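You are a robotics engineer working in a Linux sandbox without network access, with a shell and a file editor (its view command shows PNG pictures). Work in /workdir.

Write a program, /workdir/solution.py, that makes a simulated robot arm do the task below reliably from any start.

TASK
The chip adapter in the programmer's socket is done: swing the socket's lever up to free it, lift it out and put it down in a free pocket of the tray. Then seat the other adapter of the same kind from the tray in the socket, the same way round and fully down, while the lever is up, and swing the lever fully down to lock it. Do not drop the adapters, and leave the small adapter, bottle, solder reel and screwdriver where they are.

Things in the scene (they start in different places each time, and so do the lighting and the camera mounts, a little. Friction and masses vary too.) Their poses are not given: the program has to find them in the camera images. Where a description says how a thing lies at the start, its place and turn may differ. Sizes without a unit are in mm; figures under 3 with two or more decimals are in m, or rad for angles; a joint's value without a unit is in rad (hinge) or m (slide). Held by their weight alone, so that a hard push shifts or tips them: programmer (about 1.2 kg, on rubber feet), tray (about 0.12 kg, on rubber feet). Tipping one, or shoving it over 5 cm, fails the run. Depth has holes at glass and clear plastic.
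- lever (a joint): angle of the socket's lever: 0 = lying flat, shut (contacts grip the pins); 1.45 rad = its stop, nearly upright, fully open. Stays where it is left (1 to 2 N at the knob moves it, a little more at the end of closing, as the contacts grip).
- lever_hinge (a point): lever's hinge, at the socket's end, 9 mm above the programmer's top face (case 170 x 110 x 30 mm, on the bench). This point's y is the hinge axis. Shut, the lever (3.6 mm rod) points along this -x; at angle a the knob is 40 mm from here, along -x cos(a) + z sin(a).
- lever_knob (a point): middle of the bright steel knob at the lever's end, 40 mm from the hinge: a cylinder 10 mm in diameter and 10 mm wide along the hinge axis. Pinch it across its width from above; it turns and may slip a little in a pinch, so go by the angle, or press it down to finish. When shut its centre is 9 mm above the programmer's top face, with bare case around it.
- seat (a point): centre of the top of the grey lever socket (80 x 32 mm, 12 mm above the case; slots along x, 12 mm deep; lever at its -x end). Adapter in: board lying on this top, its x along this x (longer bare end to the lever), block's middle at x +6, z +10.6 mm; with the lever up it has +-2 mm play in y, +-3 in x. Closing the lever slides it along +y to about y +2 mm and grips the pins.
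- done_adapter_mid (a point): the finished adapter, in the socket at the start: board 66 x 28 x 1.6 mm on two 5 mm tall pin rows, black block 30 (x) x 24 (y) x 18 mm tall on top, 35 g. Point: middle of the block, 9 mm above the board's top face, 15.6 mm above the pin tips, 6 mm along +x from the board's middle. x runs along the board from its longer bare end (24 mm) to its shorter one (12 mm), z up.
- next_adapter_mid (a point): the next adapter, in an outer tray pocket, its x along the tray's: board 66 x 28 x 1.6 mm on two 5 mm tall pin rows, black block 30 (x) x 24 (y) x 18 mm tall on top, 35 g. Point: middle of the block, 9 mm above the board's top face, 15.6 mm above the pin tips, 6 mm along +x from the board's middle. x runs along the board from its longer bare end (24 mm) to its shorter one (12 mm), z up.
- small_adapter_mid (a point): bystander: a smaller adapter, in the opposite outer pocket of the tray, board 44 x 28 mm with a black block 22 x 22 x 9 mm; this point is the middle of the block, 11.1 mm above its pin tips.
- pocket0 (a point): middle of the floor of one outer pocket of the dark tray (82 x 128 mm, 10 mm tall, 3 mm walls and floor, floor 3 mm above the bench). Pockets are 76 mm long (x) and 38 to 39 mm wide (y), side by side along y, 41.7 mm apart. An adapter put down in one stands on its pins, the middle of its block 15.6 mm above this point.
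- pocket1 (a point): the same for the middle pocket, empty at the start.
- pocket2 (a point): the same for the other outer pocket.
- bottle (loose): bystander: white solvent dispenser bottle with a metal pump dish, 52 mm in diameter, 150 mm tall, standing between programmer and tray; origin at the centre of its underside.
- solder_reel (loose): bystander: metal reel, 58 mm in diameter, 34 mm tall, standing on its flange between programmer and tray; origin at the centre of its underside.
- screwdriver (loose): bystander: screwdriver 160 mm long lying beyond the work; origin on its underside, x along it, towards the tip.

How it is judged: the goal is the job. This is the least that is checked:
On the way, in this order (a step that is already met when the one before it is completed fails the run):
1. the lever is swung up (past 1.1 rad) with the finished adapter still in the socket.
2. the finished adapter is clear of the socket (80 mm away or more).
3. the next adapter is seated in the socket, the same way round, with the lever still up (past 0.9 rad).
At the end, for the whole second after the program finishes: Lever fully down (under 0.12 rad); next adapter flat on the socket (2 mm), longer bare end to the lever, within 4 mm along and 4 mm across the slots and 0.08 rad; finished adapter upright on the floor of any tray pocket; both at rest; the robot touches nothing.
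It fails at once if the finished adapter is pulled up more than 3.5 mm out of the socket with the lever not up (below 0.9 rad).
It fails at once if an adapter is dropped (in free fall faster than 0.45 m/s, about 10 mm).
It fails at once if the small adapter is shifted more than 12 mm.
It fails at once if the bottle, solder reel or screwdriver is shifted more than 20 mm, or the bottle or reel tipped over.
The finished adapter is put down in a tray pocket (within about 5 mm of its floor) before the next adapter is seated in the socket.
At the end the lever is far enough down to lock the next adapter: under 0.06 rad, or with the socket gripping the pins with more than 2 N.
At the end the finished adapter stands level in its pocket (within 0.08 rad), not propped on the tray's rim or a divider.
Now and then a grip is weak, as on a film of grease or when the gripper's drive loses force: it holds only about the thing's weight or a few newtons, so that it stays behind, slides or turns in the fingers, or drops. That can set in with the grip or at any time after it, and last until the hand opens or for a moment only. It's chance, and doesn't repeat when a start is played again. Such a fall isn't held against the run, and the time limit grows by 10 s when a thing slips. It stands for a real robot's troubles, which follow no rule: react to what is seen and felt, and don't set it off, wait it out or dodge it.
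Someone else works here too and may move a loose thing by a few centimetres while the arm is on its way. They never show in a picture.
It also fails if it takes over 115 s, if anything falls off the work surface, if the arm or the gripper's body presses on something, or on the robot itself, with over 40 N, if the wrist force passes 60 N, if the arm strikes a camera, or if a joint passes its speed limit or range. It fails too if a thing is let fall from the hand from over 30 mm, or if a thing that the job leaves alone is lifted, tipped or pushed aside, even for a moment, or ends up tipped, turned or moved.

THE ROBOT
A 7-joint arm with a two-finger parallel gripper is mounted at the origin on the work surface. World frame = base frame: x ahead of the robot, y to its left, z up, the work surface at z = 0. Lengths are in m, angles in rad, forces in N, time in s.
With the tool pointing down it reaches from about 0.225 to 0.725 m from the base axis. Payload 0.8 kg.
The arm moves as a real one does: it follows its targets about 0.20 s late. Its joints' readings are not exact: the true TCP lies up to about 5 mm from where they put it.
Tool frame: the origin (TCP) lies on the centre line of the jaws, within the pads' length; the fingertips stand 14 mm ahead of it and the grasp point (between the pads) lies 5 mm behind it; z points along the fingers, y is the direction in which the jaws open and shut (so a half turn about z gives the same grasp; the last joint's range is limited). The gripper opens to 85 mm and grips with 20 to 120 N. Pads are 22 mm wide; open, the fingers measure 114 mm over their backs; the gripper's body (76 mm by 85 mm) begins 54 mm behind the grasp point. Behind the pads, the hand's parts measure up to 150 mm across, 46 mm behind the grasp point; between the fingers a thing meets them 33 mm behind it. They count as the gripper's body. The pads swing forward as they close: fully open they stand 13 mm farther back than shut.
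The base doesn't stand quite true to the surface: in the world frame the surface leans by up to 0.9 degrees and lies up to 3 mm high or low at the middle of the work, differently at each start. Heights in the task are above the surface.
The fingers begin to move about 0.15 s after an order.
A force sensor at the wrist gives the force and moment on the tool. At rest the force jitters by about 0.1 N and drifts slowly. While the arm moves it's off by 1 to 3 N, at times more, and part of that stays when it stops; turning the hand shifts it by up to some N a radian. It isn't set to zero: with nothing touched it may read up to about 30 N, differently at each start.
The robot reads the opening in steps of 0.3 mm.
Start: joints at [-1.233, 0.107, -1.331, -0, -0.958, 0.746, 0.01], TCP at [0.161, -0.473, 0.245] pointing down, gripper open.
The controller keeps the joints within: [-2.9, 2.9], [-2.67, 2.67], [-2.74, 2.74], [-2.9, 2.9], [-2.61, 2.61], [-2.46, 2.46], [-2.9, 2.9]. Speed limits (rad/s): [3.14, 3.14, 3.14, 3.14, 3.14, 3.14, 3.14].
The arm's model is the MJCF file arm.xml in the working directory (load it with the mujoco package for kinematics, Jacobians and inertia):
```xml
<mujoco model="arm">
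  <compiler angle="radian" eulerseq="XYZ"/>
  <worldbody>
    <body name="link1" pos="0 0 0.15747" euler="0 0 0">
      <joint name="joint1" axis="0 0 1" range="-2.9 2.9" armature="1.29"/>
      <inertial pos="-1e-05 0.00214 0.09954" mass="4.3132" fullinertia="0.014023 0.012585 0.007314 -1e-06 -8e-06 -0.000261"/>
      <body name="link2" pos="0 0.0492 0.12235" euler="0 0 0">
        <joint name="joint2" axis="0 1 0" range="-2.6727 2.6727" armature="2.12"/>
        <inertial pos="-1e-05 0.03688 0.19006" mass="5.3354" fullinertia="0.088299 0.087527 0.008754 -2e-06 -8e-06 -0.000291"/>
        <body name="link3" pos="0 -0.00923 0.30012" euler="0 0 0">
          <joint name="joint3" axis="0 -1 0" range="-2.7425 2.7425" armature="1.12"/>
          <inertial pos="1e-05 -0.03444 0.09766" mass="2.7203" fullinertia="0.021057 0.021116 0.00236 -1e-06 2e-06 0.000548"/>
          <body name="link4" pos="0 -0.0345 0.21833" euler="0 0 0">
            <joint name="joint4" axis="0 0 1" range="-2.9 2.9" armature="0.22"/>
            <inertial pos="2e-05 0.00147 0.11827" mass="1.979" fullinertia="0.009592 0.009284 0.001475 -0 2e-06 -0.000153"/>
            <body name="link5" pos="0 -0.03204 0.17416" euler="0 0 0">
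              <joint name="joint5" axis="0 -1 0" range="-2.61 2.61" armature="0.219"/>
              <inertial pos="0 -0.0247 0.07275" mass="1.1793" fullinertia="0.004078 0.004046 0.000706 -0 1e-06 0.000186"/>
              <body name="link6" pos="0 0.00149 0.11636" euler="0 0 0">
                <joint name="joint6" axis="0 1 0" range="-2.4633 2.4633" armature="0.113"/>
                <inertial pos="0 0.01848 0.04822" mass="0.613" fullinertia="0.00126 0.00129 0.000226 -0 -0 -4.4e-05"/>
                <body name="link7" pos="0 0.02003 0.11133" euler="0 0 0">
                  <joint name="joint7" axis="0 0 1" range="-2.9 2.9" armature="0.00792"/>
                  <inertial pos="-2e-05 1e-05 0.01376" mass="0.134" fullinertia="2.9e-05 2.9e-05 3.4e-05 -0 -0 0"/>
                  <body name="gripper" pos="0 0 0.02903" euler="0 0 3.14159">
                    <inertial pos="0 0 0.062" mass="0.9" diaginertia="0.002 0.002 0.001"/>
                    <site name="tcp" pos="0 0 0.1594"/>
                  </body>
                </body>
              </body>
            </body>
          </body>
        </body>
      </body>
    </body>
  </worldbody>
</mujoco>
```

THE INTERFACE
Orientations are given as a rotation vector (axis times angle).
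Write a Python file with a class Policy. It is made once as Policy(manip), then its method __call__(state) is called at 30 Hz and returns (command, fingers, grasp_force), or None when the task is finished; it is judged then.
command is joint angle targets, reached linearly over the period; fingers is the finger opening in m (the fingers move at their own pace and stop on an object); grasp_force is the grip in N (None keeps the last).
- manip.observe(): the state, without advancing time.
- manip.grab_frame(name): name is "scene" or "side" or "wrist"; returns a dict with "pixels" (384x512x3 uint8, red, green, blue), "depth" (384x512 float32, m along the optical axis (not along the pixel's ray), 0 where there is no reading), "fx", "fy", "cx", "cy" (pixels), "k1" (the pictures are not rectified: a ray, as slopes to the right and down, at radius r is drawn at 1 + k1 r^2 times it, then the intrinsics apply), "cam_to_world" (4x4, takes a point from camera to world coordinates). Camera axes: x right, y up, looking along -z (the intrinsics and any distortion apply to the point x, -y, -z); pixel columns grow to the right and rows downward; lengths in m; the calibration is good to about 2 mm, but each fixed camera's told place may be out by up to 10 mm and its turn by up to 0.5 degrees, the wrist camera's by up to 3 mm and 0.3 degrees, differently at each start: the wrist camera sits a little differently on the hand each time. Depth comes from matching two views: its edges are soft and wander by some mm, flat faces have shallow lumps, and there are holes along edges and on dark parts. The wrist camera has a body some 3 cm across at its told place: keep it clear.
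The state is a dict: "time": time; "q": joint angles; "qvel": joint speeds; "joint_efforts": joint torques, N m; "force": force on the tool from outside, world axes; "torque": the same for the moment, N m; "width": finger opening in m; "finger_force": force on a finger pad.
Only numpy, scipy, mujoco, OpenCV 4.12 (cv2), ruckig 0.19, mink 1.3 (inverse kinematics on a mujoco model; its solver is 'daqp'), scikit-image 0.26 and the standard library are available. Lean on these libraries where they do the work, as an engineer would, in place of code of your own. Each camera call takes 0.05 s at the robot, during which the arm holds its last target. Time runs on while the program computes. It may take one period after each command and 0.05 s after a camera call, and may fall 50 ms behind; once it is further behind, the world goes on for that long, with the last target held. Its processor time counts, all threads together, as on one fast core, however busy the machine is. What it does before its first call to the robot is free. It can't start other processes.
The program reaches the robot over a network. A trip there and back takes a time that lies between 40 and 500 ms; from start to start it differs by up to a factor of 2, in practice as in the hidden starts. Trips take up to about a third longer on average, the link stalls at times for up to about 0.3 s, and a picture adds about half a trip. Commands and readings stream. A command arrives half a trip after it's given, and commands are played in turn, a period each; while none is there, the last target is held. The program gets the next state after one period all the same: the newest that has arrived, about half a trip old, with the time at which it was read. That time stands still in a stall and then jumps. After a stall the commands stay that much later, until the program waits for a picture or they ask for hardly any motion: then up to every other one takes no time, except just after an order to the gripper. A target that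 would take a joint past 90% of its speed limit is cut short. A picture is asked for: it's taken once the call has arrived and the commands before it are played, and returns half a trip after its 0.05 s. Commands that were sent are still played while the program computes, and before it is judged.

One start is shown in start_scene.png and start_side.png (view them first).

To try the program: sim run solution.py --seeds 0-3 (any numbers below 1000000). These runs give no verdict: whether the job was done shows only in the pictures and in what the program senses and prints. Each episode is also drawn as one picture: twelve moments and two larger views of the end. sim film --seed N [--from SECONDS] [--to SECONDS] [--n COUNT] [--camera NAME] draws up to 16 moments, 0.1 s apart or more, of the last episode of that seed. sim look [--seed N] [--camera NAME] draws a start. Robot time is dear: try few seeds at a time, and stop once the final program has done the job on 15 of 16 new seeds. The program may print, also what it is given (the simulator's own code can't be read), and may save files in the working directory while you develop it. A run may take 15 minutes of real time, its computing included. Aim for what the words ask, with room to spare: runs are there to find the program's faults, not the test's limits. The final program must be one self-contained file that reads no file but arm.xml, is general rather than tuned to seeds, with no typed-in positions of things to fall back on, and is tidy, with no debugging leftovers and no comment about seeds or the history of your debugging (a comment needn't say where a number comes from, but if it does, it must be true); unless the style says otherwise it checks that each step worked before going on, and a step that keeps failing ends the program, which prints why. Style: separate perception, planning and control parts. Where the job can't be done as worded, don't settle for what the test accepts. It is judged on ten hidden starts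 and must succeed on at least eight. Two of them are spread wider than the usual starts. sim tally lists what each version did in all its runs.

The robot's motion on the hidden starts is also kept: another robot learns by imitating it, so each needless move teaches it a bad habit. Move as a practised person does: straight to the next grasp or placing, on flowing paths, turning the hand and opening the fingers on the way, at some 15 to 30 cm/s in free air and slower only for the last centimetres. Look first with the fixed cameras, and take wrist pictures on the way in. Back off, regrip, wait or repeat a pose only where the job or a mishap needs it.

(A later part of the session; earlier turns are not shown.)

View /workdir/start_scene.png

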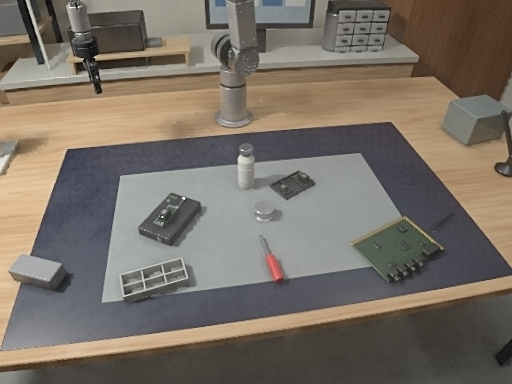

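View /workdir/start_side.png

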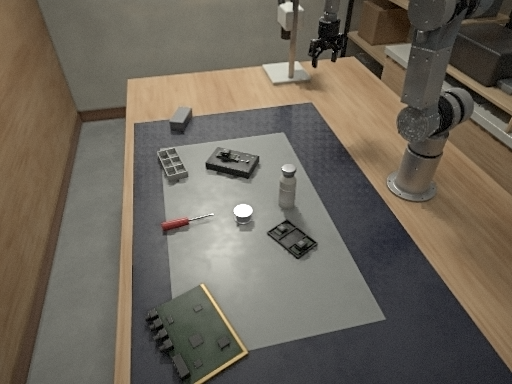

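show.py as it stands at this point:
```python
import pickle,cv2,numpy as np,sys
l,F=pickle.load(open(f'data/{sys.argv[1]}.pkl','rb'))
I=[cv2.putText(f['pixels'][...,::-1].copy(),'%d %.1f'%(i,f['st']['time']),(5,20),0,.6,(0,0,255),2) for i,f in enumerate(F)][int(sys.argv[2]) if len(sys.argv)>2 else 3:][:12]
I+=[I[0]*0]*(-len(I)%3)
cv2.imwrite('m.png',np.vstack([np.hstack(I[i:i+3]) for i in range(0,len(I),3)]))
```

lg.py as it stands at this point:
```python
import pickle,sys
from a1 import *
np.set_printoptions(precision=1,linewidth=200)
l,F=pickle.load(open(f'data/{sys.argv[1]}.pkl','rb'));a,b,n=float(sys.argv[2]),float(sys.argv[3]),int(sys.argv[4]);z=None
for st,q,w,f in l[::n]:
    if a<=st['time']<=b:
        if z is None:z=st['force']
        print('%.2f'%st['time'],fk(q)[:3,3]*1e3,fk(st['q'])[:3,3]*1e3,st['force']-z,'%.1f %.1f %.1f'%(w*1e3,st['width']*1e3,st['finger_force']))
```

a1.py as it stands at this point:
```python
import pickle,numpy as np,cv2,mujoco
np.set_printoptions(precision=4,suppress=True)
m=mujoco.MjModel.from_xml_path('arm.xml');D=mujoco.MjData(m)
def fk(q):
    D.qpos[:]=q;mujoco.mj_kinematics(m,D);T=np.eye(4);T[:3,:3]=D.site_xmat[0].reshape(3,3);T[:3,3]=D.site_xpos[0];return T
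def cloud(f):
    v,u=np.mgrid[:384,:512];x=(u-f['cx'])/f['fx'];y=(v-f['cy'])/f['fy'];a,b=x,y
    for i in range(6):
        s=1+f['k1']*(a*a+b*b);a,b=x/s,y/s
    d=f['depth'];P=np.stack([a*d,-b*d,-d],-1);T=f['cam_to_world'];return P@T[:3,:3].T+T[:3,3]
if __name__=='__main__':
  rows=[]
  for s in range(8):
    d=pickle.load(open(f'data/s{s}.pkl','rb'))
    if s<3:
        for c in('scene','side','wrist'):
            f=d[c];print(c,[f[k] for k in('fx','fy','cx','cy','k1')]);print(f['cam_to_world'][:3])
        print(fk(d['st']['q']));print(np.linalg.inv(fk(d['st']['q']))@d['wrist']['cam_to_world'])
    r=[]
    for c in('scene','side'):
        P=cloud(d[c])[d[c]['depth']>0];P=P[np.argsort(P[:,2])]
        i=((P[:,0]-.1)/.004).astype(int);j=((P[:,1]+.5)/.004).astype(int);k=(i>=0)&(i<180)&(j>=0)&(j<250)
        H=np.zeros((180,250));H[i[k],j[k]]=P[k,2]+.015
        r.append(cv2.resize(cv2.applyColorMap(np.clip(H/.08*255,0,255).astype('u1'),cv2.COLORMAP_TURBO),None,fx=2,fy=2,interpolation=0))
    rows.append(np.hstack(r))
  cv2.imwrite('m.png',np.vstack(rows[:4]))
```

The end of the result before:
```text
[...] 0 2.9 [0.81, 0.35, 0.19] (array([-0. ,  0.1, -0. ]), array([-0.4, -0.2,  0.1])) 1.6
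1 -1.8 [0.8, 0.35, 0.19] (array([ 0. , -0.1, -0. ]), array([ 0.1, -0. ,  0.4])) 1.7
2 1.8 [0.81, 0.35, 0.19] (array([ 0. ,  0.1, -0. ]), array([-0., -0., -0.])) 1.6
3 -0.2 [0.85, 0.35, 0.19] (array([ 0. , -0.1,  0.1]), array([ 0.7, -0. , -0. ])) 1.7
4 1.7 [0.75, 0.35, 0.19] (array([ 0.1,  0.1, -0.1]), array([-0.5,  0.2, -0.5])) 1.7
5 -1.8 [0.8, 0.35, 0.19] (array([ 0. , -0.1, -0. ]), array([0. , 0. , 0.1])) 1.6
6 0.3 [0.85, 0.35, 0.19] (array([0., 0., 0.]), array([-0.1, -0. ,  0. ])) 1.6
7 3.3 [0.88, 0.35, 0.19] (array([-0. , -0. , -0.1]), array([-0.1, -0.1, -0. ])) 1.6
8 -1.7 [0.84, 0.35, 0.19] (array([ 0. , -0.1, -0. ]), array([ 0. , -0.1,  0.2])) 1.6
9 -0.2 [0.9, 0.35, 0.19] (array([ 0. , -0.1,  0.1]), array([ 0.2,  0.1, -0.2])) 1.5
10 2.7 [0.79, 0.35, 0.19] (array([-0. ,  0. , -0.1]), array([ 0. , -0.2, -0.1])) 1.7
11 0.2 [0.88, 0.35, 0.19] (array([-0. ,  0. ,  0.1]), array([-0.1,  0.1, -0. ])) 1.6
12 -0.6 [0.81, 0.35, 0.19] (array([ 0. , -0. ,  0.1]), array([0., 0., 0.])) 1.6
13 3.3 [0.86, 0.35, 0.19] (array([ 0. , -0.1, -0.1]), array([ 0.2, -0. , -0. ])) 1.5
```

```bash
cd /workdir; cat dev.py inject.py > devi.py; sim run devi.py --seeds 8-11 | grep -v -E "pinch|swung"
```

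```text
seed 8: ran (70.51 s, 2.89 s of it while the program computed)
  peaks (forces smoothed over 0.04 s; joint_speed as a share of its limit): {'wrist_N': 10.86, 'joint_speed': 0.67}
  printed:
    0.5 survey [ 606.  -102.     0.    22.5    0.     0. ] [486.  180.    0.   -7.5   0.    0. ] [505.4  -5.3  -0. ] [0.4 1.1 2. ]
    INJECT 2 79
    3.9 programmer [590.1 -98.4  -3.6  19.2   0.7  -0. ] 0.02
    10.5 programmer [588.6 -97.5  -3.4  19.3   0.7   0.1] 1.32
    10.5 resting [-0.6  2.1 -0.7  0.5 -0.2  0.4]
    12.5 grip 0.0292 34.602
    15.4 tray [483.6 182.6  -3.   -9.6   0.5  -0.3]
    15.4 held [ 0.   0.3 -0.6  0.   0.  -1.4]
    17.8 touch -0.0006 [ 0.5 -0.  -0.6 -0.  -0.   0. ]
    19.5 tray [483.  182.4  -3.   -9.2   0.5  -0.3]
    19.5 resting [ 5.8  0.2 -0.6  0.1  0.4 -0.5]
    19.5 resting [ 3.3 -0.5 -0.6 -0.3 -0.4  0.9]
    21.5 grip 0.0292 35.2786
    24.5 programmer [588.8 -97.4  -3.4  19.5   0.7   0.1] 1.32
    24.5 NO HELD FIT
    24.5 held [-0. -0.  0.  0.  0.  0.]
    27.3 touch None [-0.  -0.1 -2.4  0.   0.  -0. ]
    Mishap: the adapter slipped out of the fingers.
    27.9 at [595.1 -95.3  49.2]
        blob [575.8  79.    8.   83.2   0.2  97.4] 1.2203 0.6679
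    29.4 rescue [  0.    8.2   4.3  90.  -83.2   0. ] 0.03 [313.3 132.4  12.4  22.9   0.7  96.4]
    34.2 grip 0.0292 34.4576
    39.8 set -0.0021
        blob [313.6 133.   10.2  22.9   0.3  95.3] 1.162 0.6797
    41.7 rescue [  0.    6.1  12.1 -90.  -47.7 180. ] 0.03 [ 313.3 -132.3   15.2  -22.9    0.3   -0.4]
    46.5 grip 0.0286 32.7714
    50.7 set 0.0041
        blob [ 311.3 -131.6   13.7  -22.4   -0.1    2.2] 1.6958 0.8508
    56.2 grip 0.0292 32.7569
    58.7 programmer [587.8 -97.8  -3.4  19.4   0.7   0.1] 1.35
    58.7 held [ 0.   0.3 -0.7  0.   0.  -2.5]
    61.2 touch -0.0006 [ 0.5 -0.6 -0.6 -0.  -0.1 -0.1]
    63.5 programmer [588.7 -98.6  -3.5  19.    0.7  -0. ] 1.35
    63.5 resting [ 0.2 -1.2 -0.7  0.2 -0.  -0.3]
    69.0 programmer [590.5 -98.3  -3.6  19.2   0.7  -0. ] -0.0
    69.0 resting [-2.5  2.2 -0.7  0.8 -0.2 -0.2]
    Done: the next adapter is locked in and the finished one is in the tray.
    data/r43761.pkl
seed 9: ran (58.34 s, 1.88 s of it while the program computed)
  peaks (forces smoothed over 0.04 s; joint_speed as a share of its limit): {'wrist_N': 9.68, 'joint_speed': 0.88}
  printed:
    0.6 survey [558.  282.    0.  -22.5   0.    0. ] [ 522. -168.    0.   15.    0.    0.] [488.8  40.3  -0. ] [-0.2 -1.6  1.8]
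    INJECT 1 37
    5.2 programmer [553.2 272.2  -4.2 -25.6   0.2  -0.8] -0.0
    11.7 programmer [552.2 272.7  -4.5 -25.7   0.5  -1. ] 1.35
    11.7 resting [-0.6  1.5 -0.8  0.4 -0.4  0.5]
    13.8 grip 0.0292 32.6615
    Mishap: the adapter slipped out of the fingers.
    16.1 at [618.8 135.8 113.7]
        blob [616.5 152.6  12.4 -25.6   0.3  41.5] 1.846 0.832
    18.0 rescue [  0.    2.9  11.3  90.   20.7 180. ] 0.03 [313.8 214.7  14.9  34.4   1.   -0.1]
    22.9 bottle moved [-11.4   5.3  -3.7]
    23.4 grip 0.0289 34.4496
    27.9 set 0.0007
        blob [314.8 216.9  13.4  33.7   1.1  -1.5] 1.6831 0.8367
    33.4 grip 0.0292 32.1019
    36.7 tray [ 511.5 -171.5   -1.6   19.2    0.9    0.1]
    36.7 held [-0.  -1.  -0.7  0.   0.   1.5]
    39.2 touch -0.0008 [ 0.3  0.  -0.8  0.  -0.   0. ]
    41.0 tray [ 511.5 -171.3   -1.5   18.9    0.9    0.1]
    41.0 resting [ 7.1 -0.1 -0.7 -1.1  0.6 -0. ]
    41.0 resting [ 4.9  0.6 -0.5 -0.6  0.4 -0.3]
    43.0 grip 0.0292 34.2708
    46.4 programmer [552.5 273.7  -4.5 -26.    0.5  -0.6] 1.34
    46.4 held [-0.  -0.7 -0.7  0.   0.   0.3]
    48.9 touch -0.0009 [ 0.1  0.3 -0.9  0.  -0.   0. ]
    51.2 programmer [551.6 273.   -4.3 -25.8   0.3  -0.8] 1.36
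    51.2 resting [ 2.   1.1 -0.8 -0.9 -0.7 -0.6]
    56.9 programmer [553.3 271.9  -4.2 -25.6   0.2  -0.8] -0.01
    56.9 resting [-1.2  1.7 -0.7  0.8 -0.1  0.2]
    Done: the next adapter is locked in and the finished one is in the tray.
    WEAK 15.45 15.45 1
    data/r34354.pkl
seed 10: ran (35.87 s, 0.44 s of it while the program computed)
  peaks (forces smoothed over 0.04 s; joint_speed as a share of its limit): {'wrist_N': 15.94, 'joint_speed': 0.67}
  printed:
    0.5 survey [ 648. -150.    0.  -30.    0.    0.] [510.  120.    0.   22.5   0.    0. ] [448.5  16.6   0. ] [ 1.8  2.1 -0.5]
    INJECT 2 96
    4.1 programmer [ 635.8 -164.9   -4.4  -24.6    0.9    0.1] 0.01
    10.8 programmer [ 635.5 -163.5   -4.2  -24.7    1.1   -0.1] 1.35
    10.8 resting [-0.5  2.  -0.5 -0.1  0.2 -0.2]
    12.9 grip 0.0292 34.2047
    15.3 bottle moved [  1.1 -12.2   0. ]
    15.6 tray [500.7 112.8  -0.6  23.1   0.9   0.5]
    15.6 held [-0.  -0.7  0.   0.   0.   0.8]
    17.8 touch -0.0001 [ 0.5 -0.  -0.1  0.  -0.1 -0. ]
    19.5 tray [501.1 113.   -0.7  23.    0.9   0.5]
    19.5 resting [ 6.7  0.1 -0.5  1.3  0.1  0.3]
    19.5 resting [ 8.6 -0.1 -0.5 -2.   0.1 -0.7]
    21.1 bottle moved [ 8.3 12.1  4.2]
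    21.6 grip 0.0292 32.318
    24.1 programmer [ 635.3 -163.4   -4.2  -24.7    1.1   -0.1] 1.36
    24.1 held [-0.  -0.1 -0.   0.   0.   1.3]
    25.7 touch 0.0073 [ 1.5  0.3  7.3 -0.  -0.3  0. ]
    26.5 seen down [ 1.4 -0.5 -0.  -0.  -0.3  0.6]
    28.8 programmer [ 634.9 -164.1   -4.4  -24.9    0.9    0.1] 1.35
    28.8 resting [-0.2 -0.6 -0.3  2.6 -0.  -0.3]
    34.4 programmer [ 635.2 -164.6   -4.4  -24.8    0.9    0.1] 0.02
    34.4 resting [-1.3  2.  -0.2  1.4  0.3 -0.4]
    Done: the next adapter is locked in and the finished one is in the tray.
    data/r17714.pkl
seed 11: ran (67.82 s, 3.52 s of it while the program computed)
  peaks (forces smoothed over 0.04 s; joint_speed as a share of its limit): {'wrist_N': 12.0, 'joint_speed': 0.68}
  printed:
    0.5 survey [ 414.  -312.     0.   -37.5    0.     0. ] [510.  342.    0.  -22.5   0.    0. ] [491.4 -39.5  -0. ] [ 2.5 -0.3 -0.6]
    INJECT 2 91
    3.1 programmer [ 402.7 -302.4   -6.   -32.9   -0.1   -0.3] 0.02
    9.7 programmer [ 403.3 -301.2   -5.8  -32.6   -0.4   -0.1] 1.34
    9.7 resting [ 0.1  2.4 -0.2  0.6  0.2 -0.7]
    11.8 grip 0.0292 32.7771
    15.8 tray [497.  341.   -8.7 -26.6  -0.6  -0.5]
    15.8 held [ 0.  -0.8  0.3  0.   0.   0.8]
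    17.9 touch 0.0005 [ 0.1  0.4  0.5  0.  -0.   0. ]
    19.7 tray [497.  340.7  -8.7 -25.8  -0.6  -0.5]
    19.7 resting [ 7.6  1.2 -0.4 -1.7  0.1 -0.2]
    19.7 resting [ 8.   0.3 -0.4  1.1 -0.  -0.2]
    21.7 grip 0.0292 34.7493
    25.6 programmer [ 403.2 -301.2   -5.9  -32.8   -0.4   -0.1] 1.34
    Mishap: the adapter slipped out of the fingers.
    25.6 at [ 385.2 -284.2  120.3]
        blob [ 381.7 -225.    35.3   24.1    1.   -93. ] 1.441 0.6591
    26.9 rescue [  0.   -8.3   4.9 -90.  -85.4  -0. ] 0.03 [411.6  83.5   4.6  11.5  -0.2 -96.6]
    31.6 grip 0.0292 35.169
    36.4 set -0.0002
        blob [415.1  84.1   3.7  11.4  -0.2 -97. ] 1.1716 0.6645
        blob [586.  -34.1  16.   44.7   0.3 179.1] 2.7795 0.3434
    38.4 rescue [  0.   -5.5  12.3  90.  -41.1 180. ] 0.03 [423.6 179.2   7.   22.9  -0.1  -0.5]
    43.6 grip 0.0289 33.9406
    47.5 set 0.0049
        blob [428.  178.3   6.5  24.   -0.3   0.2] 1.7408 0.8595
    53.1 grip 0.0292 31.6513
    56.5 programmer [ 403.3 -301.1   -5.8  -32.5   -0.4   -0.1] 1.34
    56.5 held [ 0.   1.   1.1  0.   0.  -0.8]
    58.5 touch 0.0006 [ 0.8 -0.1  0.6 -0.  -0.1 -0. ]
    60.7 programmer [ 401.2 -302.1   -6.   -32.6   -0.1   -0.3] 1.34
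    60.7 resting [ 2.2 -0.2 -0.1  1.5 -0.1  0.3]
    66.3 programmer [ 401.3 -302.4   -6.   -32.5   -0.2   -0.3] 0.02
    66.3 resting [ 1.7  2.3 -0.1 -0.2  0.1  0.4]
    Done: the next adapter is locked in and the finished one is in the tray.
    WEAK 24.8167 25.125 2
    data/r44498.pkl
seed 8 drawn, picture: /workdir/pics/film_23_8.png
seed 9 drawn, picture: /workdir/pics/film_23_9.png
seed 10 drawn, picture: /workdir/pics/film_23_10.png
seed 11 drawn, picture: /workdir/pics/film_23_11.png
4 run
```

View /workdir/pics/film_23_8.png

```bash
cd /workdir; python show.py r43761 8; python lg.py r43761 24 29 5; echo; python lg.py r43761 49.3 51.6 3; cat > js.py <<'E'
import pickle,sys
from a1 import *
for n in sys.argv[1:]:
    l,F=pickle.load(open(f'data/{n}.pkl','rb'));q=np.array([a[1] for a in l]);v=abs(np.diff(q,axis=0))*30;print(n,v.max(0).round(2),'t',l[v.max(1).argmax()][0]['time'],abs(q).max(0).round(2))
E
python js.py r43761 r34354 r44498 r17714
```

View /workdir/m.png

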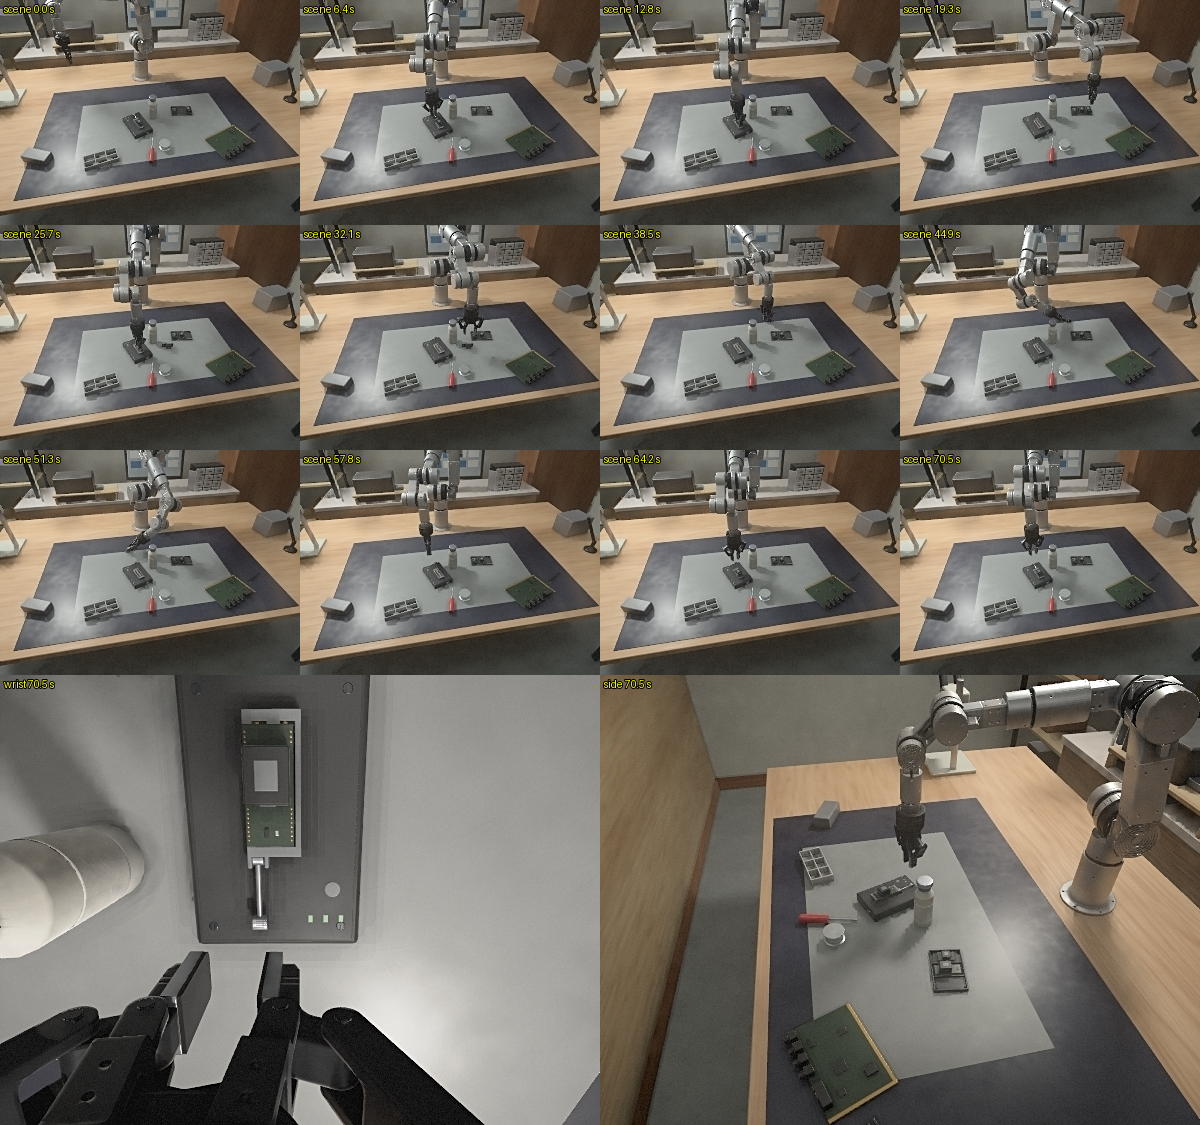

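```text
24.13 [591.8 -84.  119.5] [609.4 -72.  120.8] [0. 0. 0.] 18.0 29.2 34.4
24.62 [592.  -84.5 118.9] [592.2 -83.3 119.4] [1.2 1.  0.3] 18.0 18.2 0.0
24.78 [594.7 -92.2 108.6] [592.  -83.6 119.4] [0.9 0.8 0.2] 18.0 17.9 0.0
24.95 [595.5 -95.3  83.4] [592.3 -84.4 119.4] [0.7 1.3 0.4] 18.0 17.9 0.0
25.12 [595.3 -95.3  66.2] [595.2 -90.9 111.6] [1.1 0.3 0.5] 18.0 17.9 0.0
25.28 [595.3 -95.3  66. ] [594.5 -94.7  87.3] [1.9 0.9 0.6] 18.0 17.9 0.0
25.45 [595.3 -95.3  66.6] [594.3 -95.1  69. ] [ 1.2  1.  -0.7] 18.0 17.9 0.0
25.62 [595.2 -95.3  60.6] [595.5 -95.3  66.8] [0.7 1.  0.3] 18.0 17.9 0.0
25.78 [595.2 -95.3  58.4] [595.7 -95.3  66.3] [0.7 0.9 0.2] 18.0 17.9 0.0
25.95 [595.2 -95.3  57. ] [595.5 -95.4  62.8] [0.9 0.8 0.5] 18.0 17.9 0.0
26.12 [595.2 -95.3  56.7] [595.2 -95.5  59.3] [0.7 1.  0.3] 18.0 17.9 0.0
26.28 [595.2 -95.3  56.3] [595.1 -95.5  57.3] [0.9 0.8 0.1] 18.0 17.9 0.0
26.45 [595.2 -95.3  56. ] [595.5 -95.5  57. ] [1.  1.  0.4] 18.0 17.9 0.0
26.62 [595.2 -95.3  55.7] [595.2 -95.5  56.5] [0.9 1.  0.2] 18.0 17.9 0.0
26.78 [595.2 -95.3  55.3] [595.2 -95.5  56.1] [0.9 1.  0.3] 18.0 17.9 0.0
26.94 [595.2 -95.3  55. ] [595.2 -95.4  55.8] [0.8 0.9 0.3] 18.0 17.9 0.0
27.12 [595.2 -95.3  54.7] [595.2 -95.5  55.4] [1.  0.8 0.2] 18.0 17.9 0.0
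27.28 [595.2 -95.3  54.5] [595.2 -95.5  55.1] [0.9 0.9 0.4] 18.0 17.9 0.0
27.45 [595.2 -95.3  55.1] [595.2 -95.5  54.7] [0.7 1.  0.2] 18.0 17.9 0.0
27.89 [595.2 -95.3  55.3] [595.1 -95.3  54.6] [0.7 1.  0.4] 44.0 17.9 0.0
28.06 [595.2 -95.3  62.5] [595.1 -95.3  54.5] [0.9 0.9 0.2] 44.0 17.9 0.0
28.23 [595.2 -95.3  79.2] [594.7 -95.3  54.5] [0.8 0.7 0.4] 44.0 27.5 0.0
28.39 [594.3 -92.8 112.3] [593.3 -95.1  59.3] [ 0.6  0.9 -0.8] 44.0 44.0 0.0
28.56 [588.8 -77.3 149.5] [594.5 -95.2  76.3] [ 1.2  0.7 -1. ] 44.0 44.0 0.0
28.73 [583.5 -62.5 172.5] [594.  -93.9 106.1] [ 0.8 -0.2 -0.6] 44.0 44.0 0.0
28.89 [581.8 -57.7 179.9] [590.6 -81.3 142.8] [2.  0.3 0.1] 44.0 44.0 0.0

49.38 [ 326.  -102.7   51.1] [ 326.8 -101.4   93.3] [0. 0. 0.] 18.0 28.6 32.7
49.48 [ 324.4 -106.4   46.6] [328.5 -98.   78.8] [ 0.1 -0.2 -0.5] 18.0 28.6 32.7
49.58 [ 322.1 -111.8   41.2] [329.7 -97.5  66. ] [ 0.2 -0.1 -0.8] 18.0 28.6 32.7
49.68 [ 320.2 -116.2   36.9] [327.  -99.9  56.6] [-0.1 -0.8 -1.1] 18.0 28.6 32.7
49.78 [ 319.8 -117.1   36. ] [ 325.7 -103.3   50.5] [ 0.1 -0.   0.3] 18.0 28.6 32.7
49.88 [ 320.1 -116.5   36.6] [ 324.1 -108.1   45.2] [ 0.3 -0.3 -0.2] 18.0 28.6 32.7
49.98 [ 319.6 -117.7   35.4] [ 321.5 -113.    40.4] [-0.8 -0.8 -0.5] 18.0 28.6 32.7
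50.08 [ 318.2 -121.    32.2] [ 320.1 -115.7   37.7] [-0.2 -0.8 -0.7] 18.0 28.6 32.7
50.18 [ 317.3 -123.1   30.1] [ 320.4 -116.2   37.1] [-0.2 -0.5 -0.1] 18.0 28.6 32.7
50.28 [ 317.2 -123.3   30. ] [ 320.6 -116.8   36.2] [-0.2  0.1  0.1] 18.0 28.6 32.7
50.38 [ 316.8 -124.3   29. ] [ 319.4 -119.1   34. ] [-0.3 -0.3  0.4] 18.0 28.6 32.7
50.48 [ 316.  -126.    27.4] [ 317.7 -121.6   31.7] [ 0.3 -0.5  0.2] 18.0 28.6 32.8
50.58 [ 315.8 -126.6   26.7] [ 317.  -123.2   31.5] [-0.1  0.2  2.3] 18.0 28.6 32.9
50.68 [ 315.8 -126.6   26.7] [ 316.8 -124.4   31.3] [-0.1  0.2  4.8] 44.0 28.6 33.1
50.78 [ 315.8 -126.6   26.7] [ 316.2 -126.3   31.3] [0.4 1.1 8.6] 44.0 28.6 33.5
50.88 [ 315.8 -126.6   26.7] [ 315.6 -127.7   31.2] [ 0.4  1.1 10.4] 44.0 28.6 33.6
50.98 [ 315.8 -126.6   27. ] [ 315.4 -128.2   31.2] [-0.2 -0.3  8.5] 44.0 29.2 20.1
51.08 [ 315.8 -126.6   30.3] [ 316.9 -126.1   25.7] [-0.8  0.1 -0.9] 44.0 43.0 0.0
51.18 [ 315.8 -126.6   36.6] [ 317.2 -126.4   25.9] [ 0.4 -0.4 -0.6] 44.0 44.0 0.0
51.27 [ 315.8 -126.6   46.4] [ 316.5 -126.8   26.2] [-0.3 -0.7 -0.1] 44.0 44.0 0.0
51.38 [ 315.8 -126.5   62. ] [ 315.4 -126.7   27.5] [-0.3 -0.4 -0.5] 44.0 44.0 0.0
51.48 [ 316.5 -124.7   83.4] [ 314.8 -127.2   32.5] [-0.1 -0.5  0.1] 44.0 44.0 0.0
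51.58 [ 318.3 -120.3  105.3] [ 313.9 -127.6   40.2] [-1.3 -0.3 -0.7] 44.0 44.0 0.0
r43761 [1.77 1.67 1.18 1.38 0.85 0.28 2.14] t 9.3833 [1.23 0.78 2.32 0.59 1.13 0.77 2.51]
r34354 [1.1  0.9  1.02 0.89 0.87 0.19 2.89] t 20.1833 [1.23 0.62 2.23 0.38 0.96 0.76 2.49]
r44498 [1.53 1.79 0.97 2.09 1.29 0.38 2.27] t 44.7583 [1.23 0.67 2.22 0.7  1.16 0.76 2.51]
r17714 [0.59 0.54 0.83 0.12 0.47 0.14 2.14] t 9.6 [1.23 0.75 1.69 0.02 0.96 0.76 1.84]
```

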